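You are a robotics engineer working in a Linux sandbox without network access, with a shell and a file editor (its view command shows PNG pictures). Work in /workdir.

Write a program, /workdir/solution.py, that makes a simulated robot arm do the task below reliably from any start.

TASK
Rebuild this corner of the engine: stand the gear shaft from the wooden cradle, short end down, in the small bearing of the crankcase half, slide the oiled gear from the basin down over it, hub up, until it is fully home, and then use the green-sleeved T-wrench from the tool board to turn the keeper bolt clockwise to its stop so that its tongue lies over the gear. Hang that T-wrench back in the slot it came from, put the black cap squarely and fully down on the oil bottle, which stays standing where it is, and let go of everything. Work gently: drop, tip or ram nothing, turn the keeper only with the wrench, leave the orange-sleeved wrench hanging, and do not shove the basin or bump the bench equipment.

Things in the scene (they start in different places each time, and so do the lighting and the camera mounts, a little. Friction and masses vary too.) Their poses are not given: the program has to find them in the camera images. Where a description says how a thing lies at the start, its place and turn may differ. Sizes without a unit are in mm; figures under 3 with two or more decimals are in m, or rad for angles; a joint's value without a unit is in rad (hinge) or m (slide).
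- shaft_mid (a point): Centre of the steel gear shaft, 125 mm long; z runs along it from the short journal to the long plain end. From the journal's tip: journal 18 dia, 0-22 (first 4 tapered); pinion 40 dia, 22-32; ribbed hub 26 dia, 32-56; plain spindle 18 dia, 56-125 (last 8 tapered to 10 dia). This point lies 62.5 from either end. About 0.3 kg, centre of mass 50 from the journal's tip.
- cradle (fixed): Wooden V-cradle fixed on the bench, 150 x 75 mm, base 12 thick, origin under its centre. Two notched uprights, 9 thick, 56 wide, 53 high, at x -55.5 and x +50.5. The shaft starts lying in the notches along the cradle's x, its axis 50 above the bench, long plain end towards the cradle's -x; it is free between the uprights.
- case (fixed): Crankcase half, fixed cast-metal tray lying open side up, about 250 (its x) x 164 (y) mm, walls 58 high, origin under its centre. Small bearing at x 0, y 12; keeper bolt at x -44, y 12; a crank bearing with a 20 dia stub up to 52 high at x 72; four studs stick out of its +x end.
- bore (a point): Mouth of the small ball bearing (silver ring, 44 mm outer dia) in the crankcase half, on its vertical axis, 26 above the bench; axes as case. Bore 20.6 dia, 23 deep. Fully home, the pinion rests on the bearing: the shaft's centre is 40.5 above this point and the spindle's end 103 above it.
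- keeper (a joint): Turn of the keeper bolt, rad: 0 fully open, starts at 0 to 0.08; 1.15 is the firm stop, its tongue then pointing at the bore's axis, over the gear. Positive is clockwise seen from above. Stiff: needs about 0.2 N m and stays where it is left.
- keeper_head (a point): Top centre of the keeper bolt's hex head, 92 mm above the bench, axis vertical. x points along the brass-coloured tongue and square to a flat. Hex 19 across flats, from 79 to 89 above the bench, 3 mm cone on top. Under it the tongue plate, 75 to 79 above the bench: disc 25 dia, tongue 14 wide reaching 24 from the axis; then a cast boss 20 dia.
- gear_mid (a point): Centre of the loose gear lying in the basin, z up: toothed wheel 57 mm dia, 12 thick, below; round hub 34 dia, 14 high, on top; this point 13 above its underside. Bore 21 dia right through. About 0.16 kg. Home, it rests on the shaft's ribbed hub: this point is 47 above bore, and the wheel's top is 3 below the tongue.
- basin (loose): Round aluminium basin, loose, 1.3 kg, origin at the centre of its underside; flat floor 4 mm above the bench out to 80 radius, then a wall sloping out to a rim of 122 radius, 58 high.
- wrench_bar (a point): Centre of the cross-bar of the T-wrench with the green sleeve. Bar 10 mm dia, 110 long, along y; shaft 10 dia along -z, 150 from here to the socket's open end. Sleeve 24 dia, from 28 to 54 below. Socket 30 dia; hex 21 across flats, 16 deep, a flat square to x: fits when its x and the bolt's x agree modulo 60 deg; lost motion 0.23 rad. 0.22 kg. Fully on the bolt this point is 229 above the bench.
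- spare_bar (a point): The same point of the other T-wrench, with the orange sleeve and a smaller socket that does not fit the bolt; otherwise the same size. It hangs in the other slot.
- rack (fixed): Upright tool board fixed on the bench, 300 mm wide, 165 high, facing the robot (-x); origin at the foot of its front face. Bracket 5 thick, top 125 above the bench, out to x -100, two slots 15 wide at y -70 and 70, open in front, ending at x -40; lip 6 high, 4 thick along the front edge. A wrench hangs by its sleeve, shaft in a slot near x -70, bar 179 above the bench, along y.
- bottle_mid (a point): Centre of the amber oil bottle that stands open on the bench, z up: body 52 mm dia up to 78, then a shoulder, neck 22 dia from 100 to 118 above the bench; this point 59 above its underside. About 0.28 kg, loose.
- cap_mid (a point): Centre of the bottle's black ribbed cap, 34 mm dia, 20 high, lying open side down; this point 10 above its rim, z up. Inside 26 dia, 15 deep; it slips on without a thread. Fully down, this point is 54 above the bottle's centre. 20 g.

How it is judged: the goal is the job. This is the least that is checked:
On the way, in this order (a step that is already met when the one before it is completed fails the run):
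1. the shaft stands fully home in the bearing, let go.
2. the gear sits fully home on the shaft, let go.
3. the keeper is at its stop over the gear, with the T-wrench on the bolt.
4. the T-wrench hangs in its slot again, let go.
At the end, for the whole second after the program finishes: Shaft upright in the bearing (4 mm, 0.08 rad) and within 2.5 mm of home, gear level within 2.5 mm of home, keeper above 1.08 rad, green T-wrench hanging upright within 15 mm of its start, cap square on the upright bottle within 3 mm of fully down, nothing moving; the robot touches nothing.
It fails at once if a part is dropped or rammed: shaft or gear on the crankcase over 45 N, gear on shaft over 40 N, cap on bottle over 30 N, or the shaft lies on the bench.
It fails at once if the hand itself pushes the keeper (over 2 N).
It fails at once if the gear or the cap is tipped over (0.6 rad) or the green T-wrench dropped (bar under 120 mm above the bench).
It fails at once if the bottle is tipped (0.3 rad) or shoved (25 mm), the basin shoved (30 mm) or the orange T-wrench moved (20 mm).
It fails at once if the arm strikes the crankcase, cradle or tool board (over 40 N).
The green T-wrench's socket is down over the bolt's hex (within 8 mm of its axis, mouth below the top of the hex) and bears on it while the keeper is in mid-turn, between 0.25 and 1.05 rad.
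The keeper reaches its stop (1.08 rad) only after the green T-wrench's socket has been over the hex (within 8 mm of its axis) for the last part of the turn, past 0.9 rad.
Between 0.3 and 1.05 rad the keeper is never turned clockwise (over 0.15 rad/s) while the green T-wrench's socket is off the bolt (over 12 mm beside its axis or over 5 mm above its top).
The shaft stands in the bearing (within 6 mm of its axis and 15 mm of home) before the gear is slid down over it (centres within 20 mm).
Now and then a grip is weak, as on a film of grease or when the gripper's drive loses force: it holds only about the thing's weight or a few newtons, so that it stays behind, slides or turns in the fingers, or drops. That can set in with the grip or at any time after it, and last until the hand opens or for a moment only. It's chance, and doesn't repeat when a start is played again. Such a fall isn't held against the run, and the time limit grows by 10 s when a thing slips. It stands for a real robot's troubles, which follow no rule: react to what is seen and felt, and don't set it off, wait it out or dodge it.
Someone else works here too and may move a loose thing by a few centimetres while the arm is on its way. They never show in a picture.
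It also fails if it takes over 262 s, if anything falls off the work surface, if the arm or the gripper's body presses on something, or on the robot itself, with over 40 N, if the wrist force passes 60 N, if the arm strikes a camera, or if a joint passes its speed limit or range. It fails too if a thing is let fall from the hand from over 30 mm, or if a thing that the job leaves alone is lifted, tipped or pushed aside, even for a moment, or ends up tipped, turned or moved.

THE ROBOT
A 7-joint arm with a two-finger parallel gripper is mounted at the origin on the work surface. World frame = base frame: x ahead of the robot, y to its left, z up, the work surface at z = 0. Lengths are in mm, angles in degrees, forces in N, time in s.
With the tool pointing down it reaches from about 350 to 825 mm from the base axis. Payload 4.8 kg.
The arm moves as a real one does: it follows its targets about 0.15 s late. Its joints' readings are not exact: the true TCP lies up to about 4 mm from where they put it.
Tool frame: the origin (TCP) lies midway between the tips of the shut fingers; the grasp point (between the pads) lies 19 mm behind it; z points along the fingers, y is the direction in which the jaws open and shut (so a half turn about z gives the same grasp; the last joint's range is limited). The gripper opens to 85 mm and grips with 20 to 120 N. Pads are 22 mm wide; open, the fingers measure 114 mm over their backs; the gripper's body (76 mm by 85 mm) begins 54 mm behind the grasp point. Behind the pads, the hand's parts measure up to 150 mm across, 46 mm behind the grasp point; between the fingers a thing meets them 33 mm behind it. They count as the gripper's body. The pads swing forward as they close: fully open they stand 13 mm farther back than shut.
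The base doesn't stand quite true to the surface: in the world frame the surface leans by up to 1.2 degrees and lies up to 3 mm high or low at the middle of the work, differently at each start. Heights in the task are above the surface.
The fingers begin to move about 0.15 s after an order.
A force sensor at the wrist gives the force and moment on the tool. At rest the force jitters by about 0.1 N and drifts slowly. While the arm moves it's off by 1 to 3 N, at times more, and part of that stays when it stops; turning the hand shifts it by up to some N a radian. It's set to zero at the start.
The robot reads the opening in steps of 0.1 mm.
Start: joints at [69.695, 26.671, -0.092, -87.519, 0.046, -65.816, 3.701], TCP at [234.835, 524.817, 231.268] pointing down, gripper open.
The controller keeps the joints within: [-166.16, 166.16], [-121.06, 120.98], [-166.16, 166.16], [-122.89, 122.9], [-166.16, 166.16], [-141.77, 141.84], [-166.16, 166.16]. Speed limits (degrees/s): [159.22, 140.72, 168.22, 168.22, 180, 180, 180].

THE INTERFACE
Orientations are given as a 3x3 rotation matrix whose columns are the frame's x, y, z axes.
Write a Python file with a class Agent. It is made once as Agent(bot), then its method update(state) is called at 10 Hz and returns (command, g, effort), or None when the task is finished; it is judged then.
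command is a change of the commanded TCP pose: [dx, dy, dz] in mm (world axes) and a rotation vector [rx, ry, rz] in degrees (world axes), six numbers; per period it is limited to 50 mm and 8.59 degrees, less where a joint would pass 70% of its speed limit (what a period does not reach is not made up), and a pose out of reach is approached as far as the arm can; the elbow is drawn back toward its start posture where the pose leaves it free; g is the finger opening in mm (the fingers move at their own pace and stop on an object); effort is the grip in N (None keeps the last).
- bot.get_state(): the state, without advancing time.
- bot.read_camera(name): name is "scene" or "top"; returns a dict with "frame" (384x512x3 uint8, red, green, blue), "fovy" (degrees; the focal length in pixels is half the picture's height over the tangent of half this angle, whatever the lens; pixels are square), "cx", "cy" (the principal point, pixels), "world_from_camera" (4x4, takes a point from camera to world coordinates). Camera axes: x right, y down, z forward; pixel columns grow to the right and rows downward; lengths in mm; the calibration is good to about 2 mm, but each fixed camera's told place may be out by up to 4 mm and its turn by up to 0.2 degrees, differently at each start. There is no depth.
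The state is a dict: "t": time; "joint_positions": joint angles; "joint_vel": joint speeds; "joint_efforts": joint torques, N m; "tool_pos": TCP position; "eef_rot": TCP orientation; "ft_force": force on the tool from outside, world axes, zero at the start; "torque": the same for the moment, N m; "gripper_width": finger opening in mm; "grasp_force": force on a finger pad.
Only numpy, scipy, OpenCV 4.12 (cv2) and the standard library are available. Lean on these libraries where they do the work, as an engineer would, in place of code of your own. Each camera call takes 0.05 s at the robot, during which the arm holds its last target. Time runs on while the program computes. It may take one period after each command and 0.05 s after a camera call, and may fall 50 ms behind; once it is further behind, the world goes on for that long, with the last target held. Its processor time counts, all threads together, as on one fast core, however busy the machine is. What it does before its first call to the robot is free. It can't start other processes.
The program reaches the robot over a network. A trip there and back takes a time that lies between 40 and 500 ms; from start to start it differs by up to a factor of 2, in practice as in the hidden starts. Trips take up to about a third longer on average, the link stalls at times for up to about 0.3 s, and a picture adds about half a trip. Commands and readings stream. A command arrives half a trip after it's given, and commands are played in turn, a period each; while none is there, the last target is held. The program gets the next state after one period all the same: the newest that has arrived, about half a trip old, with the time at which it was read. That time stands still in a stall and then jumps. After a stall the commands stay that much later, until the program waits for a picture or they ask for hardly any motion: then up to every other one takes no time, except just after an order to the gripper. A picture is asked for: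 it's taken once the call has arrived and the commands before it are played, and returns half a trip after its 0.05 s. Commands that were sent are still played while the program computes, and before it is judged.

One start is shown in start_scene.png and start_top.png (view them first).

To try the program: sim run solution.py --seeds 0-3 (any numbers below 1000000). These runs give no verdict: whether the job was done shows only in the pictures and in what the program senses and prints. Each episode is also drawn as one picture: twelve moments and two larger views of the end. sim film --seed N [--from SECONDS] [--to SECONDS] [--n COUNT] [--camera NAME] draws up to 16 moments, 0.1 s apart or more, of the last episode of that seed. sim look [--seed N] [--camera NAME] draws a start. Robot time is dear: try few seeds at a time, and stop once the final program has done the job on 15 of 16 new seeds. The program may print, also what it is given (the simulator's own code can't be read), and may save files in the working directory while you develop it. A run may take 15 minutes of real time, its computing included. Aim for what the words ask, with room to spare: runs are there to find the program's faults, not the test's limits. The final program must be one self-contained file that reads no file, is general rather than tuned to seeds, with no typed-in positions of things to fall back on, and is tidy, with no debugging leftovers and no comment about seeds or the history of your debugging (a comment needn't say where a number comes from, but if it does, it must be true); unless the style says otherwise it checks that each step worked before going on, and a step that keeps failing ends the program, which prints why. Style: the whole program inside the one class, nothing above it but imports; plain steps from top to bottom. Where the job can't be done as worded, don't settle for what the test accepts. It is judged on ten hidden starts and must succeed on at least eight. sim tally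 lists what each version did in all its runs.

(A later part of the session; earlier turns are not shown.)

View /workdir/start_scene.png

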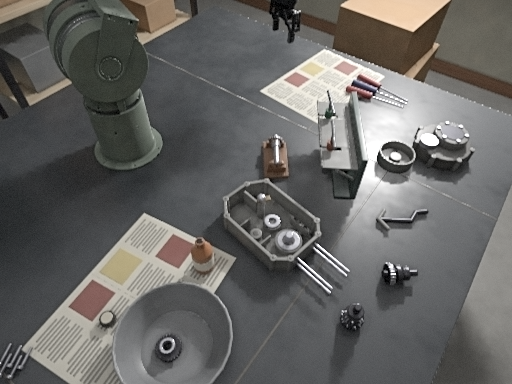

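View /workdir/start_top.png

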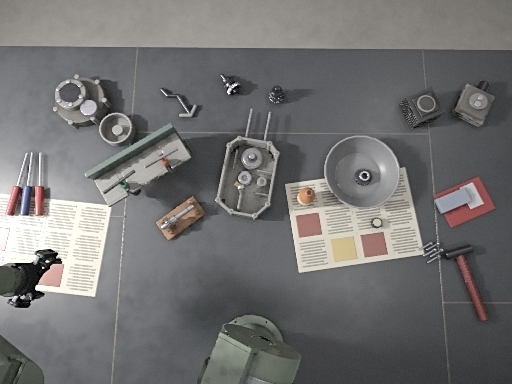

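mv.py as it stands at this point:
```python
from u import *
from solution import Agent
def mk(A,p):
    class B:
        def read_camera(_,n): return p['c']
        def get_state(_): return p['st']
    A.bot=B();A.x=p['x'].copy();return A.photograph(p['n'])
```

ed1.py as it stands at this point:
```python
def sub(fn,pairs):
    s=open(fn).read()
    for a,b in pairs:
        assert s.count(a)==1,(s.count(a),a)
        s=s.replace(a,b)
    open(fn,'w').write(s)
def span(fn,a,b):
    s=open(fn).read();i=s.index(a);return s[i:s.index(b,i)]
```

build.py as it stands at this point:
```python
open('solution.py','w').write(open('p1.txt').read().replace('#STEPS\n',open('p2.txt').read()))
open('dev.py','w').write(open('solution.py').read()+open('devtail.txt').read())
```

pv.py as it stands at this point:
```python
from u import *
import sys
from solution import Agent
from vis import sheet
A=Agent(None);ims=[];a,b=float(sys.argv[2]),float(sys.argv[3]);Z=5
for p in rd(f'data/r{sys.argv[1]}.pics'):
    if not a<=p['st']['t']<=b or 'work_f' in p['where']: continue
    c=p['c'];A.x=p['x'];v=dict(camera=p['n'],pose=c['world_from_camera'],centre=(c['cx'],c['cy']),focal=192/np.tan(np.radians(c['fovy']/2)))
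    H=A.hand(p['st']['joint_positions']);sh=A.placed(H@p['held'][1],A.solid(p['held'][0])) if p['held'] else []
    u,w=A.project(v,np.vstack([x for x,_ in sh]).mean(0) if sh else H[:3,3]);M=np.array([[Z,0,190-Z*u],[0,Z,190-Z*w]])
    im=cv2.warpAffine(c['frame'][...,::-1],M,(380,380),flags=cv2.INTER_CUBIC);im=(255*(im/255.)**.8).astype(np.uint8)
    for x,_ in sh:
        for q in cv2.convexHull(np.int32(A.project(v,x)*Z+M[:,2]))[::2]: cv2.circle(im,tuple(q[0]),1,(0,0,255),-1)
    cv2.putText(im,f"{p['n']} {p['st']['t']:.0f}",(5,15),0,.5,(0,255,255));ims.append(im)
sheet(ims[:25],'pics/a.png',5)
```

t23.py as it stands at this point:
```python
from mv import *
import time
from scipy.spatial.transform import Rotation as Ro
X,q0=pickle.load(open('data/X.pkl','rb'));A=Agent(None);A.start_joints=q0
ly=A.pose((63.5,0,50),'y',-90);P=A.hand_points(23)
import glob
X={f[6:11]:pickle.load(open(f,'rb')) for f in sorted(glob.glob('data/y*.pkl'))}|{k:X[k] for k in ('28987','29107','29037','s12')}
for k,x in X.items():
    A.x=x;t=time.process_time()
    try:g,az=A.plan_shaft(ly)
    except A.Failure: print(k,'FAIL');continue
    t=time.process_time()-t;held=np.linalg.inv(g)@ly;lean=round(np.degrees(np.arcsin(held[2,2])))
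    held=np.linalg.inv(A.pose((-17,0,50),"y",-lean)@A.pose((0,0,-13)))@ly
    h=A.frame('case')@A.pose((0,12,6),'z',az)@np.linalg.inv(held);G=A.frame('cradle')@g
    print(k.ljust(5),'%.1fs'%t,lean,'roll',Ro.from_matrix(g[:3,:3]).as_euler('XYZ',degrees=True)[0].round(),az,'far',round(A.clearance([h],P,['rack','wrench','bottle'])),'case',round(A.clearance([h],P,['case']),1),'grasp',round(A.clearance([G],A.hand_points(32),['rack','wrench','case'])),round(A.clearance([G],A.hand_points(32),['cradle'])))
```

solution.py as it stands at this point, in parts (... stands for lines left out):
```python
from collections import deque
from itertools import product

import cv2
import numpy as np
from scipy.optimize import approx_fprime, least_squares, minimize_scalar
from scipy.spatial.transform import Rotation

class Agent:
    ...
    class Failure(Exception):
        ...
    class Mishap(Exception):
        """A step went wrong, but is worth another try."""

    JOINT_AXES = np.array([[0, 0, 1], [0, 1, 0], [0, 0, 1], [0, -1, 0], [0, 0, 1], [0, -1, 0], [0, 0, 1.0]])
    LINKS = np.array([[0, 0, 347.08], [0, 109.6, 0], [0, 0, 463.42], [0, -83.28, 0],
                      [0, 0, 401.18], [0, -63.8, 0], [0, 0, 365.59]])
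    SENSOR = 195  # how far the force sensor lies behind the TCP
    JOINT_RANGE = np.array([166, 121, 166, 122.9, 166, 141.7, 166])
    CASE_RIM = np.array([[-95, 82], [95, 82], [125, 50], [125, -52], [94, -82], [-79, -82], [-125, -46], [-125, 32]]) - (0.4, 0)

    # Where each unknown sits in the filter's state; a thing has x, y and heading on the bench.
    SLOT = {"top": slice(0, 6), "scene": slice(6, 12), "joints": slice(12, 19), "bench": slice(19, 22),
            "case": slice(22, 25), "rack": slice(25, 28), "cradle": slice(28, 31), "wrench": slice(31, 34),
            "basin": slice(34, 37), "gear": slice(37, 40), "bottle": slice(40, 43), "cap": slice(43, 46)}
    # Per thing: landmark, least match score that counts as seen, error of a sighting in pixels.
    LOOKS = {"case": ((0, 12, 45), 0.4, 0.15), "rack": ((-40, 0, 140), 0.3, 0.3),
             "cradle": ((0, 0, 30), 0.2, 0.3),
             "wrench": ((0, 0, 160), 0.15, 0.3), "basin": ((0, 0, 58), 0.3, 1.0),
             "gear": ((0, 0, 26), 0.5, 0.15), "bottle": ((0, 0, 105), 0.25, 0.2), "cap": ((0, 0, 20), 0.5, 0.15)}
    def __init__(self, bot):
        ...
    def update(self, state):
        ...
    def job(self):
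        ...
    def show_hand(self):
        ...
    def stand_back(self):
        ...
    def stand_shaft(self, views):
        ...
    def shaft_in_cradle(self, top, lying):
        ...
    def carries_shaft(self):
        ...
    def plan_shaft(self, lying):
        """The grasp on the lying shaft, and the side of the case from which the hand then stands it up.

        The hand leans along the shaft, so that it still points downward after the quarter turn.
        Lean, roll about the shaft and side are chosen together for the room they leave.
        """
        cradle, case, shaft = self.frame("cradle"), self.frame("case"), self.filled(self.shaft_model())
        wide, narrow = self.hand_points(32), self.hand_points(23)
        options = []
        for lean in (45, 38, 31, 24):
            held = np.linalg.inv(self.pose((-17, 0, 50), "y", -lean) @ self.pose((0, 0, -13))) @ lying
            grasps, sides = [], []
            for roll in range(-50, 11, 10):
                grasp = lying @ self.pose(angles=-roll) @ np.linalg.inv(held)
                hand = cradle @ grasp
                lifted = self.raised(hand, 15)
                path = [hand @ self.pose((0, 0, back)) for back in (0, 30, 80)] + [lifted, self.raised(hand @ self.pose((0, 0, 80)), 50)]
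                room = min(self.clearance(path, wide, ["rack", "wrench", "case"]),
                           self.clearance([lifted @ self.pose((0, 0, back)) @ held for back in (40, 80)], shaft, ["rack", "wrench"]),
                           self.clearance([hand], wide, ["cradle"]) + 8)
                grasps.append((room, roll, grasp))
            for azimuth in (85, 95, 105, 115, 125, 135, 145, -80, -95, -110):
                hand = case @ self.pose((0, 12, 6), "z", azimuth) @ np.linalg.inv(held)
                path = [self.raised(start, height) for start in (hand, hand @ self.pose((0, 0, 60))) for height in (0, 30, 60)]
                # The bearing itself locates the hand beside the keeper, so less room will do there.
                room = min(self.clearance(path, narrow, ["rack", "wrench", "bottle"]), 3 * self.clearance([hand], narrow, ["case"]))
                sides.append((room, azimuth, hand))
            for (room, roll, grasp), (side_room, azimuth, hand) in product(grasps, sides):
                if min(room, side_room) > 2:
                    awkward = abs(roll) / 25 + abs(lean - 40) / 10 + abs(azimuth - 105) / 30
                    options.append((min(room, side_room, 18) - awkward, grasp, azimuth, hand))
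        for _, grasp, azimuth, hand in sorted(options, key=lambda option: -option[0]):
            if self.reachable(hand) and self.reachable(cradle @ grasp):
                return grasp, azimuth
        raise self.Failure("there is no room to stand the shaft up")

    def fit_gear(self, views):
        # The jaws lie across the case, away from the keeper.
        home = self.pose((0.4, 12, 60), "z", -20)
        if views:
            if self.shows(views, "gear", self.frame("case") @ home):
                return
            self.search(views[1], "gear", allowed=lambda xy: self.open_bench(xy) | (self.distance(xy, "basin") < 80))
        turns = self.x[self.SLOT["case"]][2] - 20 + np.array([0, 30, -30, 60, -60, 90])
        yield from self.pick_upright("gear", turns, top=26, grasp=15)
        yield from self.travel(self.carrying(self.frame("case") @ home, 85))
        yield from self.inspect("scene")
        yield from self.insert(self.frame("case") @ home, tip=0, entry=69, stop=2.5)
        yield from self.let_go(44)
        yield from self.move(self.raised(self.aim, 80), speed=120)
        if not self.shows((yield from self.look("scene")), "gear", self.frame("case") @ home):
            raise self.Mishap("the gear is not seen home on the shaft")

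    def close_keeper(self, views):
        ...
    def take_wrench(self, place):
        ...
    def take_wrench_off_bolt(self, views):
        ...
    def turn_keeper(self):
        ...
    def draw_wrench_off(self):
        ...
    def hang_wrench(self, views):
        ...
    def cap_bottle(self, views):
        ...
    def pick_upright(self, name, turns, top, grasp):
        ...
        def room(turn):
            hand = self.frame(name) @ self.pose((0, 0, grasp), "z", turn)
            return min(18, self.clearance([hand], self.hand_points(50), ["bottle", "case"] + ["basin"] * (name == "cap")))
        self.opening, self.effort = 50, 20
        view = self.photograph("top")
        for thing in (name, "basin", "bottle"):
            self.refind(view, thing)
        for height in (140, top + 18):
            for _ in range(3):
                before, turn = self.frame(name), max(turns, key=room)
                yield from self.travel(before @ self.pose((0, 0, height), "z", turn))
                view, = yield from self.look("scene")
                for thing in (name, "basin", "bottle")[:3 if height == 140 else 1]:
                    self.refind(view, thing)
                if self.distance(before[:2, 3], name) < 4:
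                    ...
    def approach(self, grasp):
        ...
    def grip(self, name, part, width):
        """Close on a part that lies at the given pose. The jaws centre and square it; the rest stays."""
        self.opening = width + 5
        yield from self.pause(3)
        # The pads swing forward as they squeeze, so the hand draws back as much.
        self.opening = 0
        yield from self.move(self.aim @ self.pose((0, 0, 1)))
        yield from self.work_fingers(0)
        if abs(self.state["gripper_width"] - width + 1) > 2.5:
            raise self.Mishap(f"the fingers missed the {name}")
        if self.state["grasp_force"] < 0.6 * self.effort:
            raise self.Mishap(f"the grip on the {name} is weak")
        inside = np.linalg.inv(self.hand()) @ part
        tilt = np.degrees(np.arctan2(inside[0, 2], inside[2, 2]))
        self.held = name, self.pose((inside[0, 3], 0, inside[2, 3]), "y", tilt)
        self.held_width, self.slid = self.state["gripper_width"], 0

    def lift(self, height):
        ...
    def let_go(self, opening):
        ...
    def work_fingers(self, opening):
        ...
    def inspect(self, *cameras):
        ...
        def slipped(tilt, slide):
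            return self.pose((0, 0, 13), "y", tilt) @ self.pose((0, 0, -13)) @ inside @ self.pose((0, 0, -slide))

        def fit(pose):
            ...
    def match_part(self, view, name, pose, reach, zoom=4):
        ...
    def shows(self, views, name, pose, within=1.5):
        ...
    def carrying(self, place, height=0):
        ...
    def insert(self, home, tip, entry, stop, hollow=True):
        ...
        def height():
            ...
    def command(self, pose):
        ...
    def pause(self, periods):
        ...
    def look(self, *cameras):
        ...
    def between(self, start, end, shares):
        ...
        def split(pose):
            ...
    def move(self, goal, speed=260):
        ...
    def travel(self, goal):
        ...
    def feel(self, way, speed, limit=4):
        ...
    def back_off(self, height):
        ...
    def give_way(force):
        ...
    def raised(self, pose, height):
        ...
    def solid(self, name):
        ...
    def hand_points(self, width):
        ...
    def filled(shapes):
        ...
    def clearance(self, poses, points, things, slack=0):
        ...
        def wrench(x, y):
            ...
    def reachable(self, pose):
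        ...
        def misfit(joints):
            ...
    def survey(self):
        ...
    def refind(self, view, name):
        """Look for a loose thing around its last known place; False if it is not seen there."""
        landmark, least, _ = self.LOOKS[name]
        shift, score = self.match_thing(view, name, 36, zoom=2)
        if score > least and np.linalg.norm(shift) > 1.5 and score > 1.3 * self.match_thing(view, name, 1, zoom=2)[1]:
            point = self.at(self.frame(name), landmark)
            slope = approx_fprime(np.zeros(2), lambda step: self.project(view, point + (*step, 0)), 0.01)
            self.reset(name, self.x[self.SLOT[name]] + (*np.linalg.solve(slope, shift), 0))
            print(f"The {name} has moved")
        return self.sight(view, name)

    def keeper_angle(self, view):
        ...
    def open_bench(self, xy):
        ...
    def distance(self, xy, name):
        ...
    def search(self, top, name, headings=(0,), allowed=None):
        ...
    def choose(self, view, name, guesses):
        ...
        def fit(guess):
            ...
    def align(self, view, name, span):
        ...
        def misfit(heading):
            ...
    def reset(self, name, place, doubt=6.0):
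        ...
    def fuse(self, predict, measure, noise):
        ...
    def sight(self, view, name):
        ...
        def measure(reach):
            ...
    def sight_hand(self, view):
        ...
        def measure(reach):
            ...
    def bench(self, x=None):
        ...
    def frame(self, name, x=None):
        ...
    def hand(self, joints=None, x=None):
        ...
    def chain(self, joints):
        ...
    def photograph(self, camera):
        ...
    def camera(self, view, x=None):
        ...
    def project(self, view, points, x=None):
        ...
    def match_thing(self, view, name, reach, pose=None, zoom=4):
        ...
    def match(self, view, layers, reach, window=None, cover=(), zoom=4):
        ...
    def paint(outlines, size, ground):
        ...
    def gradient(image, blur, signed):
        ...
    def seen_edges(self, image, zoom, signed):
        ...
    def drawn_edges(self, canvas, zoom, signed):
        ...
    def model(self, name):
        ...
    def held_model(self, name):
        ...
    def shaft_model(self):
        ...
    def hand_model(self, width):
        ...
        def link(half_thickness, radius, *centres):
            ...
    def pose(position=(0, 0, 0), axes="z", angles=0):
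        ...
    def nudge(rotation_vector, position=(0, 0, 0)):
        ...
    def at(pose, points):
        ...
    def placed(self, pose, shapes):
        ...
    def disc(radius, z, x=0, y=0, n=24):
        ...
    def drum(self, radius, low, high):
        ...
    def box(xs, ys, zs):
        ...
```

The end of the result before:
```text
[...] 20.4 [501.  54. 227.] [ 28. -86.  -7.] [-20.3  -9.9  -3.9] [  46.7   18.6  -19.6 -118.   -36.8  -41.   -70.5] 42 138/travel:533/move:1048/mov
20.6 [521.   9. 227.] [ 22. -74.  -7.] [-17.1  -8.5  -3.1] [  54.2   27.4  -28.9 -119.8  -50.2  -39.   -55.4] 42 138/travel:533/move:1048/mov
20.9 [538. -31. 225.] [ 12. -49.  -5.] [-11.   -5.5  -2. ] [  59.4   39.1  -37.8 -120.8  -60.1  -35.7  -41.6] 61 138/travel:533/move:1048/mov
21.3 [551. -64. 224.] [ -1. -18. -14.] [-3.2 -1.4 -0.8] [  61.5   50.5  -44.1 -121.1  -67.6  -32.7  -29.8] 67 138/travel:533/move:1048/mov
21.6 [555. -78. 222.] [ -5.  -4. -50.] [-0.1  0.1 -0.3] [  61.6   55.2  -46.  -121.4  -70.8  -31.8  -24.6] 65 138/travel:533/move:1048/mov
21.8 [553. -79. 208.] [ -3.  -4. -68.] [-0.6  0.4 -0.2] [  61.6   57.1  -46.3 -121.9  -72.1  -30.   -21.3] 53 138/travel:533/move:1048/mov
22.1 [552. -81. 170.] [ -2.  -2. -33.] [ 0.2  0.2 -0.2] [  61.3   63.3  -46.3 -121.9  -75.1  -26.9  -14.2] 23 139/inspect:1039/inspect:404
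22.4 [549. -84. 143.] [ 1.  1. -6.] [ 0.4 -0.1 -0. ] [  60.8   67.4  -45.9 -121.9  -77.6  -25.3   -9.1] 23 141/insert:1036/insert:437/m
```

```bash
cd /workdir && cat > t26.py <<'E'
from mv import *
import sys,time
from scipy.optimize import least_squares
X,q0=pickle.load(open('data/X.pkl','rb'));A=Agent(None);A.start_joints=q0
ly=A.pose((63.5,0,50),'y',-90)
def ik(pose,n,m,self=A):
    def misfit(joints):
        reached = self.chain(joints)[-1]
        return np.r_[reached[:3, 3] - pose[:3, 3], 200 * (reached[:3, :3] - pose[:3, :3]).ravel(), 0.02 * (joints - self.start_joints)]
    wrist = self.at(pose, (0, 0, 366))
    guess = np.r_[np.degrees(np.arctan2(wrist[1], wrist[0])), self.start_joints[1:6], -60]
    fit = least_squares(misfit, guess, bounds=(m - self.JOINT_RANGE, self.JOINT_RANGE - m), max_nfev=n)
    return f"{np.linalg.norm(fit.fun[:12]):.0f} {fit.x.round()}"
for k in sys.argv[1:]:
    A.x=X[k] if k in X else pickle.load(open(f'data/y{k}.pkl','rb'));print(k,A.x[22:31].round());cr=A.frame('cradle')
    for lean in (31,24):
        held=np.linalg.inv(A.pose((-17,0,50),"y",-lean)@A.pose((0,0,-13)))@ly
        for roll in (-40,-35,-30,-25,-20):
            h=cr@ly@A.pose(angles=-roll)@np.linalg.inv(held)
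            print(lean,roll,[round(A.clearance([h@A.pose((0,0,b)) for b in (0,15,30,80)],A.hand_points(w),['rack','wrench'])) for w in (32,26)],ik(h,15,3),ik(h,100,1),ik(h@A.pose((0,0,80)),100,1))
    for az in (-80,-95):
        h=A.frame('case')@A.pose((0,12,6),'z',az)@np.linalg.inv(held);print(az,ik(h,100,1))
E
python3 t26.py 88664 89480 28987
```

```text
88664 [497.  91.   3. 590. 367.  21. 433. 394. 119.]
31 -40 [15, 17] 51 [ -14.   40.   45. -120.   53.  -14. -163.] 45 [ -18.   41.   50. -122.   53.  -11. -165.] 55 [ -10.   27.   31. -122.   58.  -28. -165.]
31 -35 [10, 12] 32 [ -11.   38.   41. -120.   56.  -15. -163.] 27 [ -15.   39.   46. -122.   57.  -12. -165.] 32 [  -8.   27.   28. -122.   60.  -29. -165.]
31 -30 [4, 4] 13 [  -8.   37.   37. -120.   59.  -17. -163.] 7 [ -12.   38.   42. -122.   60.  -14. -165.] 9 [  -7.   27.   26. -122.   61.  -30. -165.]
31 -25 [0, 0] 0 [  -7.   37.   38. -120.   52.  -17. -153.] 0 [ -11.   37.   44. -122.   45.  -14. -146.] 0 [   8.   29.    8. -115.   61.  -38. -161.]
31 -20 [0, 0] 0 [  -7.   36.   40. -119.   35.  -19. -132.] 0 [ -12.   37.   48. -122.   24.  -16. -121.] 0 [   4.   28.   16. -113.   49.  -38. -145.]
24 -40 [18, 19] 53 [  -0.   33.   33. -120.   62.  -10. -163.] 49 [  -6.   34.   40. -122.   62.   -7. -165.] 52 [  13.   22.   11. -122.   67.  -24. -165.]
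24 -35 [13, 14] 33 [   1.   33.   31. -120.   64.  -11. -163.] 29 [  -4.   34.   37. -122.   64.   -8. -165.] 29 [  11.   23.   11. -122.   67.  -25. -165.]
24 -30 [7, 9] 12 [   3.   33.   28. -120.   65.  -13. -163.] 8 [  -2.   34.   34. -122.   66.  -10. -165.] 5 [  10.   24.   12. -122.   67.  -26. -165.]
24 -25 [1, 2] 0 [   3.   33.   30. -120.   53.  -13. -148.] 0 [  -0.   33.   35. -122.   46.  -10. -141.] 0 [   8.   23.   18. -120.   53.  -26. -148.]
24 -20 [0, 0] 0 [   2.   33.   34. -120.   29.  -15. -120.] 0 [  -1.   33.   39. -122.   22.  -13. -113.] 0 [   6.   23.   22. -118.   39.  -28. -130.]
-80 0 [-17.  61.  -3. -80.  52. -91.  31.]
-95 0 [-19.  58.  -7. -92.  63. -84.  27.]
89480 [484.  84.  -5. 627. 399.  31. 473. 391. 126.]
31 -40 [15, 17] 16 [ -25.   46.   55. -120.   40.  -12. -163.] 9 [ -27.   47.   58. -122.   41.   -9. -165.] 21 [ -31.   36.   54. -122.   44.  -24. -165.]
31 -35 [10, 12] 0 [ -22.   44.   52. -120.   43.  -13. -161.] 0 [ -24.   44.   56. -122.   34.  -11. -153.] 1 [ -27.   34.   49. -122.   47.  -25. -165.]
31 -30 [5, 4] 0 [ -20.   42.   54. -120.   24.  -15. -138.] 0 [ -23.   43.   58. -122.   15.  -13. -129.] 0 [ -29.   33.   57. -122.   30.  -24. -142.]
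31 -25 [0, 0] 0 [ -17.   41.   51. -117.   17.  -20. -127.] 0 [ -24.   44.   61. -122.   -3.  -17. -107.] 0 [  -7.   32.   28. -110.   41.  -38. -149.]
31 -20 [0, 0] 0 [ -13.   41.   48. -113.   14.  -26. -121.] 0 [ -26.   46.   66. -121.  -18.  -23.  -90.] 0 [  -5.   33.   27. -106.   34.  -42. -139.]
24 -40 [17, 19] 26 [ -16.   41.   49. -120.   47.   -9. -163.] 20 [ -20.   42.   52. -122.   48.   -6. -165.] 33 [ -18.   29.   42. -122.   52.  -22. -165.]
24 -35 [12, 14] 7 [ -13.   39.   45. -120.   50.  -10. -163.] 1 [ -16.   39.   49. -122.   51.   -7. -165.] 9 [ -15.   27.   38. -122.   54.  -22. -165.]
24 -30 [7, 9] 0 [ -11.   37.   44. -120.   34.  -11. -143.] 0 [ -13.   37.   48. -122.   26.   -9. -134.] 0 [ -16.   27.   42. -122.   41.  -22. -149.]
24 -25 [1, 2] 0 [  -8.   37.   44. -118.   18.  -15. -123.] 0 [ -13.   37.   50. -122.    4.  -12. -109.] 0 [ -20.   27.   52. -122.   21.  -23. -125.]
24 -20 [0, 0] 0 [  -5.   37.   41. -115.   12.  -21. -114.] 0 [ -16.   39.   56. -122.  -15.  -18.  -88.] 0 [  -0.   28.   28. -110.   29.  -35. -130.]
-80 0 [-19.  59.  -6. -88.  58. -87.  27.]
-95 0 [-20.  57. -10. -99.  70. -82.  22.]
28987 [543. -86.  -2. 588. 186.  10. 398. 304. 129.]
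31 -40 [27, 27] 62 [ -26.   41.   45. -120.   36.  -28. -163.] 55 [ -28.   42.   48. -122.   37.  -26. -165.] 62 [ -33.   32.   44. -122.   38.  -39. -165.]
31 -35 [20, 20] 45 [ -20.   38.   39. -120.   40.  -29. -163.] 37 [ -22.   39.   42. -122.   41.  -27. -165.] 41 [ -26.   29.   37. -122.   41.  -39. -165.]
31 -30 [13, 13] 26 [ -15.   36.   33. -120.   43.  -30. -163.] 19 [ -17.   37.   36. -122.   44.  -28. -165.] 18 [ -20.   27.   31. -122.   44.  -40. -165.]
31 -25 [7, 7] 6 [ -11.   35.   29. -120.   45.  -31. -163.] 0 [ -13.   35.   32. -122.   46.  -29. -165.] 0 [ -12.   27.   21. -120.   46.  -43. -165.]
31 -20 [0, 0] 0 [ -11.   35.   32. -120.   37.  -31. -151.] 0 [ -15.   35.   38. -122.   32.  -29. -146.] 0 [  -2.   29.   13. -114.   43.  -48. -157.]
24 -40 [32, 33] 72 [ -10.   33.   31. -120.   45.  -25. -163.] 66 [ -14.   34.   35. -122.   45.  -23. -165.] 71 [  -7.   22.   19. -122.   48.  -37. -165.]
24 -35 [27, 27] 52 [  -5.   32.   26. -120.   48.  -26. -163.] 46 [  -9.   33.   30. -122.   48.  -24. -165.] 47 [  -4.   22.   16. -122.   49.  -37. -165.]
24 -30 [21, 20] 31 [  -1.   32.   22. -120.   49.  -27. -163.] 25 [  -5.   32.   25. -122.   50.  -25. -165.] 23 [  -2.   23.   14. -122.   50.  -37. -165.]
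24 -25 [14, 13] 10 [   2.   32.   18. -120.   51.  -28. -163.] 5 [  -2.   32.   22. -122.   52.  -26. -165.] 0 [   1.   23.   11. -121.   50.  -38. -165.]
24 -20 [7, 6] 0 [   1.   32.   21. -120.   43.  -28. -153.] 0 [  -3.   31.   27. -122.   39.  -25. -148.] 0 [   4.   24.   11. -118.   42.  -40. -152.]
-80 0 [ -33.   67.    1.  -63.   45. -100.   37.]
-95 0 [-34.  63.  -4. -75.  55. -91.  35.]
```

```bash
cd /workdir && cat > ed9.py <<'E'
from ed1 import *
f='p2.txt'
sub('p1.txt',[("    JOINT_RANGE = np.array([166, 121, 166, 122.9, 166, 141.7, 166])\n",
"    # The joint ranges that plans keep to: inside the limits, and clear of a straight wrist.\n    JOINT_RANGE = ([-160, -118, -160, -120, -160, -138, -158], [160, 118, 160, 120, 160, -10, 158])\n")])
sub(f,[
(span(f,'''            for (room, roll, grasp), (side_room''',"    def fit_gear"),'''            # Half a turn of the hand gives the same grasp, with the last joint elsewhere in its range.
            for (room, roll, grasp), (side_room, azimuth, hand), flip in product(grasps, sides, (0, 180)):
                if min(room, side_room) > 2:
                    awkward = abs(roll) / 25 + abs(lean - 40) / 10 + abs(azimuth - 105) / 30 + flip / 100
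                    options.append((min(room, side_room, 18) - awkward, grasp, azimuth, hand, flip))
        reachable = cache(lambda entries: self.reachable(np.reshape(entries, (4, 4))))
        for _, grasp, azimuth, hand, flip in sorted(options, key=lambda option: -option[0]):
            half_turn = self.pose(angles=flip)
            if all(reachable(tuple((pose @ half_turn).flat)) for pose in (cradle @ grasp, hand)):
                return grasp @ half_turn, azimuth
        raise self.Failure("there is no room to stand the shaft up")

'''),
('''        self.held = name, self.pose((inside[0, 3], 0, inside[2, 3]), "y", tilt)
''','''        self.held = name, self.pose((inside[0, 3], 0, inside[2, 3]), "YZ", (tilt, 180 * (inside[1, 1] < 0)))
'''),
('self.pose((0, 0, 13), "y", tilt) @','self.pose((0, 0, 13), "y", tilt * inside[1, 1]) @'),
('''        wrist = self.at(pose, (0, 0, 366))
        guess = np.r_[np.degrees(np.arctan2(wrist[1], wrist[0])), self.start_joints[1:6], -60]
        fit = least_squares(misfit, guess, bounds=(3 - self.JOINT_RANGE, self.JOINT_RANGE - 3), max_nfev=15)
''','''        wrist = self.at(pose, (0, 0, 366))
        bearing, heading = np.degrees(np.arctan2((wrist[1], pose[1, 0]), (wrist[0], pose[0, 0])))
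        guess = np.r_[bearing, self.start_joints[1:6], np.clip(bearing - heading, -150, 150)]
        fit = least_squares(misfit, guess, bounds=self.JOINT_RANGE, max_nfev=15)
'''),
])
sub('p1.txt',[("from itertools","from functools import cache\nfrom itertools")])
E
python3 ed9.py; python3 build.py; cat > t23.py <<'E'
from mv import *
import time,glob,solution
from scipy.spatial.transform import Rotation as Ro
X,q0=pickle.load(open('data/X.pkl','rb'));A=Agent(None);A.start_joints=q0
ls=solution.least_squares
def spy(*a,**k):
    global Q;r=ls(*a,**k);Q=r.x.round();return r
solution.least_squares=spy
ly=A.pose((63.5,0,50),'y',-90);P=A.hand_points(23)
X={f[6:11]:pickle.load(open(f,'rb')) for f in sorted(glob.glob('data/y*.pkl'))}|{k:X[k] for k in X if k[0]=='s' or k in('28987','29107','26612','32819')}
for k,x in X.items():
    A.x=x;t=time.process_time()
    try:g,az=A.plan_shaft(ly)
    except A.Failure: print(k,'FAIL');continue
    t=time.process_time()-t;held=np.linalg.inv(g)@ly;lean=round(np.degrees(np.arcsin(held[2,2])));flip=180*(held[1,1]<0)
    held=np.linalg.inv(A.pose((-17,0,50),"y",-lean)@A.pose((0,0,-13),'z',flip))@ly
    h=A.frame('case')@A.pose((0,12,6),'z',az)@np.linalg.inv(held);G=A.frame('cradle')@g
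    A.reachable(G);q1=Q;A.reachable(h)
    print(k.ljust(5),'%.1fs'%t,lean,'roll',Ro.from_matrix(g[:3,:3]).as_euler('XYZ',degrees=True)[0].round(),az,'F' if flip else ' ','far',round(A.clearance([h],P,['rack','wrench','bottle'])),'case',round(A.clearance([h],P,['case']),1),'grasp',round(A.clearance([G],A.hand_points(32),['rack','wrench','case'])),round(A.clearance([G],A.hand_points(32),['cradle'])),q1,Q)
E
OMP_NUM_THREADS=1 python3 t23.py
```

```text
84429 1.3s 31 roll -30.0 105   far 106 case 7.1 grasp 29 11 [ -37.   42.   50. -120.   26.  -29. -156.] [  57.   69.  -42. -119.  -60.  -21.  -20.]
84441 1.6s 31 roll -20.0 105   far 84 case 7.1 grasp 23 13 [  -4.   35.   27. -119.   57.  -21. -152.] [  49.   59.  -17. -103.  -41.  -61.  -27.]
84557 2.0s 38 roll -0.0 105   far 107 case 7.3 grasp 61 15 [  -4.   39.   15. -111.   34.  -51. -137.] [  45.   56.  -27. -110.  -40.  -43.  -35.]
85291 2.2s 24 roll -40.0 105 F far 69 case 6.9 grasp 21 12 [  23.   45.  -13. -115.  108.  -43.  -32.] [ 56.  78. -39. -94. -26. -49. 137.]
85915 1.3s 38 roll -0.0 105   far 74 case 7.3 grasp 59 15 [  -9.   42.   23. -103.   26.  -52. -125.] [ 42.  56. -13. -96. -42. -61. -35.]
86201 1.7s 38 roll -0.0 105   far 110 case 7.3 grasp 47 15 [  -4.   43.   25. -101.   20.  -59. -130.] [  42.   55.  -22. -106.  -42.  -49.  -35.]
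86439 1.9s 38 roll -10.0 105   far 37 case 7.3 grasp 27 12 [  -7.   40.   26. -109.   41.  -36. -134.] [  47.   56.  -24. -110.  -42.  -46.  -34.]
86785 1.9s 38 roll -0.0 105   far 54 case 7.3 grasp 23 15 [   4.   40.   24. -108.   33.  -43. -121.] [  48.   56.  -21. -104.  -50.  -47.  -35.]
86799 1.8s 38 roll -0.0 105   far 46 case 7.3 grasp 48 15 [  -7.   39.   17. -109.   31.  -52. -133.] [  52.   55.  -20. -106.  -44.  -51.  -35.]
87125 2.0s 24 roll -40.0 105 F far 79 case 6.9 grasp 21 12 [   7.   44.   -9. -112.   94.  -44.  -28.] [ 68.  76. -38. -97. -25. -51. 138.]
87380 2.0s 45 roll -0.0 145   far 18 case 7.7 grasp 34 12 [ -12.   42.   20. -111.   38.  -52. -137.] [  70.   63.  -45. -117.  -27.  -13.  -61.]
87675 1.9s 38 roll -0.0 105   far 105 case 7.3 grasp 30 15 [ -14.   43.   24. -101.   27.  -51. -123.] [  44.   55.  -22. -108.  -47.  -46.  -33.]
87801 1.9s 38 roll -0.0 105   far 63 case 7.3 grasp 25 15 [  -1.   40.   25. -107.   30.  -49. -125.] [  68.   57.  -28. -111.  -36.  -43.  -36.]
87900 1.9s 38 roll -0.0 105   far 59 case 7.3 grasp 32 15 [ -10.   39.   17. -110.   33.  -52. -136.] [ 42.  56. -12. -95. -43. -61. -36.]
87904 2.0s 38 roll -0.0 105   far 92 case 7.3 grasp 82 15 [  -5.   38.   14. -112.   39.  -48. -135.] [  41.   56.  -24. -108.  -42.  -47.  -35.]
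88076 2.1s 38 roll -0.0 105   far 69 case 7.3 grasp 66 15 [  -1.   41.   21. -105.   25.  -56. -133.] [  55.   64.  -40. -116.  -37.  -25.  -41.]
88247 1.6s 45 roll -0.0 115   far 19 case 7.8 grasp 23 12 [  -7.   43.   26. -110.   37.  -49. -131.] [  54.   52.  -25. -109.  -42.  -38.  -44.]
88547 1.6s 24 roll -40.0 105 F far 122 case 6.9 grasp 26 12 [  -0.   44.   -3. -108.   81.  -46.  -24.] [  78.   82.  -46. -109.  -19.  -32.  135.]
88664 2.0s 31 roll -50.0 105 F far 16 case 7.3 grasp 24 8 [  29.   55.  -23. -119.  120.  -68.  -46.] [ 66.  66. -30. -97. -27. -55. 139.]
88708 1.8s 38 roll -0.0 105   far 27 case 7.3 grasp 61 15 [  -5.   38.   10. -114.   40.  -49. -139.] [  47.   57.  -27. -111.  -40.  -43.  -34.]
88872 2.1s 38 roll -0.0 105   far 58 case 7.3 grasp 121 15 [  10.   37.   10. -114.   43.  -48. -140.] [ 41.  56. -15. -96. -42. -58. -37.]
88902 2.0s 38 roll -0.0 105   far 168 case 7.3 grasp 92 15 [ -13.   41.   21. -106.   29.  -52. -129.] [  57.   62.  -36. -115.  -38.  -30.  -40.]
88964 1.9s 24 roll -30.0 105   far 77 case 6.9 grasp 24 14 [ -12.   37.   43. -120.   32.  -19. -152.] [  62.   64.  -24. -112.  -51.  -52.  -21.]
89041 1.7s 38 roll -0.0 105   far 112 case 7.3 grasp 37 15 [ -11.   43.   24. -101.   23.  -56. -125.] [  59.   55.  -24. -111.  -37.  -48.  -34.]
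89132 2.0s 38 roll -0.0 105   far 72 case 7.3 grasp 43 15 [  -6.   44.   24. -101.   19.  -60. -131.] [  57.   56.  -23. -107.  -40.  -49.  -35.]
89337 1.9s 38 roll -20.0 125   far 11 case 4.9 grasp 10 9 [ -16.   39.   37. -119.   39.  -34. -153.] [  66.   57.  -31. -114.  -50.  -33.  -34.]
89480 2.0s 24 roll -50.0 105 F far 82 case 6.9 grasp 22 11 [  25.   51.  -18. -114.  114.  -58.  -45.] [ 63.  70. -26. -90. -28. -68. 144.]
90028 1.9s 24 roll -30.0 105 F far 70 case 6.9 grasp 20 14 [  21.   38.   -2. -113.   83.  -31.   -3.] [  75.   78.  -42. -101.  -22.  -44.  136.]
90147 1.4s 31 roll -10.0 105   far 33 case 7.1 grasp 26 15 [   5.   45.   28.  -92.   16.  -53. -128.] [  49.   61.  -30. -113.  -62.  -37.  -24.]
s0    1.6s 45 roll -0.0 125   far 22 case 7.7 grasp 53 12 [  -6.   43.   24. -108.   33.  -54. -136.] [  51.   51.  -21. -106.  -40.  -44.  -42.]
s1    1.9s 38 roll -0.0 105   far 115 case 7.3 grasp 56 15 [ -16.   40.   19. -107.   33.  -50. -128.] [  69.   67.  -43. -117.  -25.  -24.  -50.]
s2    1.9s 38 roll -0.0 105   far 177 case 7.3 grasp 83 15 [   6.   42.   27. -105.   23.  -53. -128.] [  53.   63.  -38. -115.  -42.  -27.  -37.]
s3    1.9s 38 roll -0.0 105   far 88 case 7.3 grasp 41 15 [ -15.   47.   25.  -93.   17.  -64. -129.] [  41.   55.  -17. -101.  -39.  -57.  -35.]
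s4    1.9s 38 roll -0.0 105   far 41 case 7.3 grasp 42 15 [   1.   45.   26.  -95.   23.  -56. -121.] [  42.   55.  -20. -106.  -40.  -51.  -34.]
s5    1.9s 31 roll -20.0 105   far 103 case 7.1 grasp 27 13 [ -20.   36.   32. -116.   42.  -27. -146.] [  51.   58.  -19. -108.  -41.  -56.  -27.]
s6    1.9s 31 roll -30.0 105   far 42 case 7.1 grasp 21 11 [ -35.   42.   52. -120.   22.  -31. -155.] [  51.   58.  -18. -106.  -41.  -58.  -27.]
s7    1.7s 38 roll -0.0 105   far 46 case 7.3 grasp 62 15 [  -9.   38.   14. -112.   41.  -47. -133.] [  49.   55.  -21. -107.  -50.  -46.  -34.]
s8    2.0s 31 roll -30.0 105 F far 56 case 7.3 grasp 18 11 [  16.   43.   -3. -107.   75.  -44.   -2.] [  65.   71.  -39. -100.  -18.  -48.  132.]
s9    1.9s 38 roll -0.0 105   far 89 case 7.3 grasp 71 15 [ -12.   39.   20. -110.   41.  -41. -123.] [  47.   56.  -21. -106.  -50.  -46.  -35.]
s10   1.5s 45 roll -0.0 105   far 20 case 7.3 grasp 42 12 [  -8.   43.   26. -109.   37.  -49. -131.] [ 36.  53. -13. -96. -37. -57. -42.]
s11   1.9s 31 roll -20.0 105   far 74 case 7.1 grasp 17 13 [ -13.   38.   34. -114.   30.  -34. -147.] [  42.   60.  -21. -105.  -43.  -55.  -29.]
s12   2.4s 38 roll -20.0 115   far 42 case 7.6 grasp 11 9 [ -18.   44.   38. -107.   25.  -42. -146.] [ 52.  56. -14. -99. -42. -59. -33.]
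s13   2.0s 24 roll -50.0 105 F far 92 case 6.9 grasp 29 11 [   1.   50.   -2. -105.   84.  -55.  -40.] [ 53.  75. -36. -97. -31. -49. 140.]
s14   1.9s 31 roll -30.0 105   far 141 case 7.1 grasp 27 11 [ -21.   41.   46. -117.   32.  -23. -154.] [  68.   81.  -50. -120.  -25.  -13.  -44.]
s15   2.2s 38 roll -20.0 115   far 42 case 7.6 grasp 16 9 [ -22.   42.   35. -110.   33.  -40. -149.] [  47.   55.  -16. -100.  -41.  -56.  -35.]
26612 1.9s 24 roll -10.0 105   far 80 case 6.9 grasp 23 18 [   4.   40.   25.  -99.   13.  -47. -131.] [  50.   67.  -30. -115.  -61.  -41.  -15.]
28987 2.2s 24 roll -30.0 -80 F far 89 case 6.9 grasp 21 14 [  22.   40.  -16. -116.   82.  -45.  -15.] [ -53.   63.   37.  -75.   21.  -88. -128.]
29107 2.0s 31 roll -50.0 115 F far 13 case 5.3 grasp 21 8 [   3.   51.   -4. -107.   87.  -57.  -41.] [ 63.  71. -35. -95. -33. -45. 136.]
32819 1.9s 38 roll -10.0 105   far 63 case 7.3 grasp 17 12 [ -22.   45.   27.  -99.   21.  -56. -140.] [  39.   56.  -17. -101.  -41.  -56.  -36.]
```

```bash
cd /workdir && cat > stop.txt <<'E'
_Full = Agent
class Agent(_Full):
    def close_keeper(s, views):
        raise s.Failure('test ends'); yield
    def plan_shaft(s, l):
        g, a = super().plan_shaft(l); print('  plan', a, 'flip' if g[1, 1] < 0 else ''); return g, a
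E
cat dev.py stop.txt | sed 's/^VERB = 0/VERB = 1/' > dev2.py; sim run dev2.py --seeds 1002,211,209,1000 | grep -v 'drawn\|see '
```

```text
seed 1002: ran (88.87 s, 2.32 s of it while the program computed)
  peaks (forces smoothed over 0.04 s; joint_speed as a share of its limit): {'wrist_N': 11.42, 'joint_speed': 0.27}
  printed:
    tag 28987
       hand top t=1 [0.75 1.09] 0.79 True
       hand scene t=5 [0.06 0.53] 0.74 True
       hand top t=5 [ 0.45 -0.09] 0.79 True
       lead t=5 [-0.   0.3 -0.5] [ 0.01 -0.06 -0.02]
      plan -80 flip
       hand scene t=12 [ 0.07 -0.23] 0.62 True
       lead t=12 [ 0.2 -0.5 -0.6] [0.06 0.02 0.02]
       lead t=17 [-0.1 -0.4 -0.4] [0.07 0.02 0.04]
     grip shaft t=18 17.249999999999996 21 [-73.5  -0.1 -19.9] [-6.2 -4.2  5.3]
       hand scene t=28 [-0.61  0.81] 0.3 False
       hand top t=28 [-0.26 -0.99] 0.16 False
       lead t=28 [-1.2  0.3 -1. ] [-0.01  0.12  0.05]
       lead t=30 [ 0.4 -1.  -0.1] [-0.19 -0.05 -0.05]
     insert shaft 17s [-0.1 -1.7  3.6] [-3.4 -1.4  1.8]
       hand scene t=49 [-0.42  0.85] 0.38 False
       hand top t=49 [0.55 2.35] 0.15 False
       lead t=49 [-0.2 -0.4 -0.6] [-0.1  -0.03 -0.  ]
      shows shaft True [([0.3, 0.3], 0.62), ([-0.2, 0.2], 0.51)]
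       hand scene t=55 [ 1.91 -0.23] 0.69 True
       lead t=55 [-0.4 -0.7 -1. ] [ 0.04  0.1  -0.02]
       hand scene t=57 [-1.33  0.73] 0.55 True
       lead t=57 [ 0.3 -0.8  0.8] [-0.03 -0.03 -0.01]
       lead t=60 [ 0.2 -0.6  0.2] [-0.    0.01  0.  ]
     grip gear t=62 31.95 20 [ -0.5  -0.1 -17. ] [ 0.1 -0.1 -2.1]
       hand scene t=67 [-0.28  0.04] 0.56 True
       lead t=67 [ 0.2 -0.  -1.1] [0.04 0.09 0.12]
       lead t=69 [-0.4 -0.4 -0.4] [ 0.04  0.06 -0.  ]
     insert gear 17s [ 0.1 -0.   3.3] [-2.   0.3  1. ]
       hand scene t=87 [-0.09 -0.04] 0.63 True
       lead t=87 [ 0.1 -0.  -0.6] [0.07 0.05 0.03]
      shows gear True [([0.0, 0.2], 0.58)]
    Stopped at 87 s: test ends
seed 211: ran (76.65 s, 2.24 s of it while the program computed)
  peaks (forces smoothed over 0.04 s; joint_speed as a share of its limit): {'wrist_N': 6.14, 'joint_speed': 0.56}; upsets: ['cap was moved 22 mm at 43.4 s']
  printed:
    tag 29817
       hand top t=1 [1.25 2.99] 0.78 True
       hand scene t=5 [-0.74 -0.05] 0.74 True
       hand top t=5 [ 0.02 -0.08] 0.79 True
       lead t=5 [ 0.4  1.5 -0.1] [ 0.15 -0.1  -0.05]
      plan 105 flip
       hand scene t=12 [-0.85  0.36] 0.5 True
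       lead t=12 [-0.2 -0.3 -0.6] [0.07 0.02 0.07]
       lead t=16 [-0.2 -0.4 -0.5] [0.06 0.01 0.06]
     grip shaft t=17 17.249999999999996 19 [-69.1   0.2 -28.4] [-3.  -1.3  0. ]
       hand scene t=25 [-0.8   0.18] 0.6 True
       hand top t=25 [0.36 0.37] 0.53 True
       lead t=25 [-0.7 -1.1 -1.6] [-0.15  0.12 -0.01]
       lead t=27 [-1.2 -1.6 -0.4] [-0.18  0.06 -0.15]
     insert shaft 12s [-0.1  0.2  3.5] [ 1.2 -0.1 -0.3]
       hand scene t=41 [-0.17 -0.06] 0.68 True
       hand top t=41 [ 0.46 -0.21] 0.42 False
       lead t=41 [-0.8 -1.6 -1.5] [-0.06  0.13 -0.03]
      shows shaft True [([-0.3, 0.2], 0.55), ([-0.5, 0.3], 0.53)]
       hand scene t=45 [-0.43 -0.72] 0.63 True
       lead t=45 [ 0.   0.5 -2.1] [0.11 0.17 0.04]
       hand scene t=47 [0.27 0.24] 0.57 True
       lead t=47 [ 1.5 -1.1 -0.3] [-0.01 -0.05 -0.01]
       lead t=50 [-0.4 -0.4 -0.8] [0.03 0.1  0.01]
     grip gear t=51 32.99999999999999 20 [ -0.6  -0.2 -16.2] [-0.2 -0.1 -1.5]
       hand scene t=56 [ 0.58 -0.29] 0.71 True
       lead t=56 [ 0.9  0.3 -1.3] [0.03 0.09 0.2 ]
       lead t=57 [-0.2 -0.4 -0.7] [0.03 0.08 0.02]
     insert gear 16s [-0.1  0.5  3.3] [-1.1 -0.5  1. ]
       hand scene t=75 [ 0.4 -0.3] 0.75 True
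       lead t=75 [-0.2 -0.3 -0.8] [0.04 0.09 0.01]
      shows gear True [([0.0, -0.4], 0.57)]
    Stopped at 75 s: test ends
seed 209: ran (89.66 s, 2.03 s of it while the program computed)
  peaks (forces smoothed over 0.04 s; joint_speed as a share of its limit): {'wrist_N': 30.65, 'joint_speed': 0.43}
  printed:
    tag 29145
       hand top t=1 [2.39 1.03] 0.76 True
       hand scene t=5 [-0.34  0.37] 0.58 True
       hand top t=5 [-0.39 -0.16] 0.54 True
       lead t=5 [ 0.4  1.  -0.1] [ 0.08 -0.11 -0.02]
      plan 145 
       hand scene t=9 [-1.97  0.28] 0.16 False
       lead t=9 [-1.1 -2.2 -1.5] [-0.31  0.03  0.11]
       lead t=13 [ 0.1 -0.9 -0.6] [-0.1  -0.05 -0.04]
     grip shaft t=15 17.249999999999996 19 [ 55.3  -1.8 -43.2] [-9.5 -7.   7.6]
       hand scene t=24 [0.27 1.3 ] 0.22 False
       hand top t=24 [0.37 0.11] 0.52 True
       lead t=24 [-0.2 -0.6 -1.1] [-0.15 -0.02  0.01]
    The shaft seems to have slipped in the fingers
       slip [[0.0, 0.0, 1.0], [-0.0, 0.0, -9.0]]
       lead t=26 [-0.5 -0.8 -1.3] [-0.16  0.02  0.02]
     insert shaft 20s [ 1.7  0.2 -4.9] [-6.3  1.7 21.5]
       hand scene t=49 [-0.15  1.37] 0.24 False
       hand top t=49 [-0.17  0.01] 0.56 True
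       lead t=49 [-0.4 -0.4 -1.5] [-0.1   0.01 -0.  ]
      shows shaft True [([0.3, 0.8], 0.6), ([0.3, -0.3], 0.55)]
       hand scene t=56 [1.09 2.35] 0.71 True
       lead t=56 [-0.  -1.1 -2.4] [-0.06  0.03 -0.03]
    The bottle has moved
       hand scene t=57 [-0.69 -1.25] 0.6 True
       lead t=57 [-0.3 -0.5 -0.6] [ 0.02  0.08 -0.01]
       lead t=61 [ 0.7 -0.9  1.5] [-0.04 -0.09 -0.  ]
     grip gear t=62 31.65 20 [  0.2  -0.3 -16.5] [-0.2 -0.1 -1.9]
       hand scene t=68 [-0.02 -0.78] 0.49 True
       lead t=68 [ 0.8  0.1 -0.8] [0.06 0.04 0.15]
       lead t=69 [-0.3 -0.4 -0.4] [0.05 0.05 0.  ]
     insert gear 17s [0.1 0.1 3.3] [-0.  0. -0.]
       hand scene t=88 [ 0.08 -0.84] 0.48 True
       lead t=88 [-0.2 -0.  -0.8] [0.07 0.08 0.03]
      shows gear True [([0.2, 0.1], 0.57)]
    Stopped at 88 s: test ends
seed 1000: ran (84.21 s, 2.08 s of it while the program computed)
  peaks (forces smoothed over 0.04 s; joint_speed as a share of its limit): {'wrist_N': 30.83, 'joint_speed': 0.4}; upsets: ['cap was moved 30 mm at 49.6 s']
  printed:
    tag 27201
       hand top t=1 [0.02 0.38] 0.77 True
       hand scene t=5 [-0.25 -0.08] 0.84 True
       hand top t=5 [ 0.52 -0.06] 0.77 True
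       lead t=5 [ 0.1  0.5 -0.4] [ 0.04 -0.07 -0.03]
      plan 105 
       hand scene t=9 [-0.03 -0.49] 0.59 True
       lead t=9 [-0.7 -1.8 -1. ] [-0.23  0.04  0.01]
       lead t=13 [ 0.  -1.1 -0.6] [-0.13 -0.06 -0.02]
     grip shaft t=14 17.249999999999996 19 [ 62.3  -1.6 -35.9] [ -4.6 -15.8  16.2]
       hand scene t=23 [-0.02  0.38] 0.72 True
       hand top t=23 [-0.07 -0.3 ] 0.65 True
       lead t=23 [-0.3 -0.5 -0.8] [-0.08 -0.01 -0.04]
    The shaft seems to have slipped in the fingers
       slip [[0.0, 0.0, 1.0], [-0.0, 0.0, -6.0]]
       lead t=25 [0.  0.7 0.3] [ 0.04 -0.14  0.01]
     insert shaft 19s [ 2.3 -1.3 -2. ] [-0.8  0.1 -0. ]
       hand scene t=46 [-0.03  0.16] 0.73 True
       hand top t=46 [-0.14 -0.19] 0.72 True
       lead t=46 [-0.1 -0.7 -0.8] [-0.11  0.01  0.02]
      shows shaft True [([-0.1, 0.1], 0.48), ([-2.2, 3.1], 0.32)]
       hand scene t=52 [1.14 0.96] 0.69 True
       lead t=52 [-2.2 -0.3 -2.5] [ 0.04  0.25 -0.02]
       hand scene t=54 [-0.38 -0.18] 0.57 True
       lead t=54 [ 0.1 -0.6  0.2] [ 0.    0.   -0.01]
       lead t=57 [ 0.3 -0.7  0.4] [-0.01 -0.02 -0.  ]
     grip gear t=58 32.7 20 [ -0.7  -0.2 -17.1] [-0.1  0.1 -1.8]
       hand scene t=63 [-0.05 -0.15] 0.6 True
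       lead t=63 [ 0.1  0.  -1.8] [0.05 0.16 0.09]
       lead t=64 [ 0.  -0.4 -0.3] [0.04 0.03 0.01]
     insert gear 17s [ 0.2 -0.6  3.2] [-1.1  0.2  0.6]
       hand scene t=83 [ 0.13 -0.36] 0.62 True
       lead t=83 [-0.1 -0.1 -0.8] [0.07 0.08 0.03]
      shows gear True [([-0.4, -0.1], 0.56)]
    Stopped at 82 s: test ends
4 run
```

```bash
cd /workdir && cat > t27.py <<'E'
from mv import *
import glob
A=Agent(None)
P=rd('data/r29145.pics');print(P[3]['x'][40:42],P[-1]['x'][40:42])
for f in sorted(glob.glob('data/r*.pics')):
    P=rd(f);o=[]
    if len(P)<20: continue
    for i,p in enumerate(P[:-1]):
        if ('pick_upright' in p['where'] and not any(k in p['where'] for k in ('approach','grip'))) or p['where'].startswith('cap') and 'inspect' in p['where']:
            v=mk(A,p);A.x=P[i+1]['x'].copy();A.x[40:43]=P[3]['x'][40:43]+np.r_[(A.x[22:24]-P[3]['x'][22:24]),0]
            s,c=A.match_thing(v,'bottle',36,zoom=2);o.append(f"{p['n'][0]}{p['where'][0]}{'*' if np.linalg.norm(s)>3 else ''}{c:.2f}")
    print(f[6:11],*o)
E
python3 t27.py; python3 pv.py 29145 54 58
```

```text
[ 448.74 -110.63] [415.69 -11.91]
26048 sf0.33 sf*0.18 sc0.33 sc0.34 sc0.34 sc*0.31
26612 tf0.42 sf0.23 sf*0.16 tc0.43 sc0.46 sc0.44 sc0.48 sc0.48 sc0.39
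27201 tf0.51 sf0.38 sf0.38
28212 tf0.48 sf*0.19 sf0.29 tc0.46 sc0.31 sc0.29 sc0.44 sc0.43 sc0.42
28361 tf0.42 sf0.26 sf*0.20 tc0.42 sc0.41 sc0.42 sc0.39 sc0.39 sc0.34
28429 sf*0.17 sf*0.19 sc0.47 sc0.47 sc0.47 sc0.37
28987 tf*0.24 sf*0.16 sf*0.26
29037 sf0.41 sf0.42 sc0.41 sc0.41 sc0.40 sc0.40 sc0.42 sc0.32
29107 sf*0.21 sf*0.21 sf*0.21 sf*0.22 sc0.42 sc0.42 sc0.41 sc0.43 sc0.40
29145 tf0.50 sf*0.27 sf*0.25
29365 sf0.43 sf*0.18 sc0.43 sc0.44 sc0.43 sc0.35
29817 tf0.42 sf0.42 sf0.42
31467 tf0.46 sf0.32 sf*0.23 tc0.42 sc0.31 sc0.38 sc0.32 sc0.32 sc0.32
32301 sf*0.17 sf*0.27 sc*0.16 sc*0.20 sc0.29
32819 sf0.36 sf0.38 sc*0.19 sc*0.18 sc0.36 sc0.33
```

```bash
cd /workdir && cat > ed10.py <<'E'
from ed1 import *
sub('p1.txt',[("        if score > least and np.linalg.norm(shift) > 1.5 and score > 1.3 * self.match_thing(view, name, 1, zoom=2)[1]:",
"        if np.linalg.norm(shift) > 1.5 and score > max(least, 0.3, 1.3 * self.match_thing(view, name, 1, zoom=2)[1]):")])
sub('p2.txt',[('''                for thing in (name, "basin", "bottle")[:3 if height == 140 else 1]:
                    self.refind(view, thing)
''','''                self.refind(view, name)
''')])
E
python3 ed10.py; python3 build.py; sim run solution.py --seeds 2000-2003
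```

```text
seed 2000: ran (227.29 s, 3.43 s of it while the program computed)
  peaks (forces smoothed over 0.04 s; joint_speed as a share of its limit): {'wrist_N': 27.06, 'joint_speed': 0.68}; upsets: ['cap was moved 18 mm at 62.1 s']
  printed:
    The cap has moved
    At 179 s: the grip on the cap is weak
    Job done at 226 s
seed 2001: ran (186.71 s, 3.1 s of it while the program computed)
  peaks (forces smoothed over 0.04 s; joint_speed as a share of its limit): {'wrist_N': 35.31, 'joint_speed': 0.45}
  printed:
    Job done at 185 s
seed 2002: ran (190.07 s, 2.78 s of it while the program computed)
  peaks (forces smoothed over 0.04 s; joint_speed as a share of its limit): {'wrist_N': 32.5, 'joint_speed': 0.36}
  printed:
    Job done at 189 s
seed 2003: ran (175.77 s, 2.96 s of it while the program computed)
  peaks (forces smoothed over 0.04 s; joint_speed as a share of its limit): {'wrist_N': 27.68, 'joint_speed': 0.52}
  printed:
    Job done at 174 s
seed 2000 drawn, picture: /workdir/pics/film_95_2000.png
seed 2001 drawn, picture: /workdir/pics/film_95_2001.png
seed 2002 drawn, picture: /workdir/pics/film_95_2002.png
seed 2003 drawn, picture: /workdir/pics/film_95_2003.png
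4 run
```

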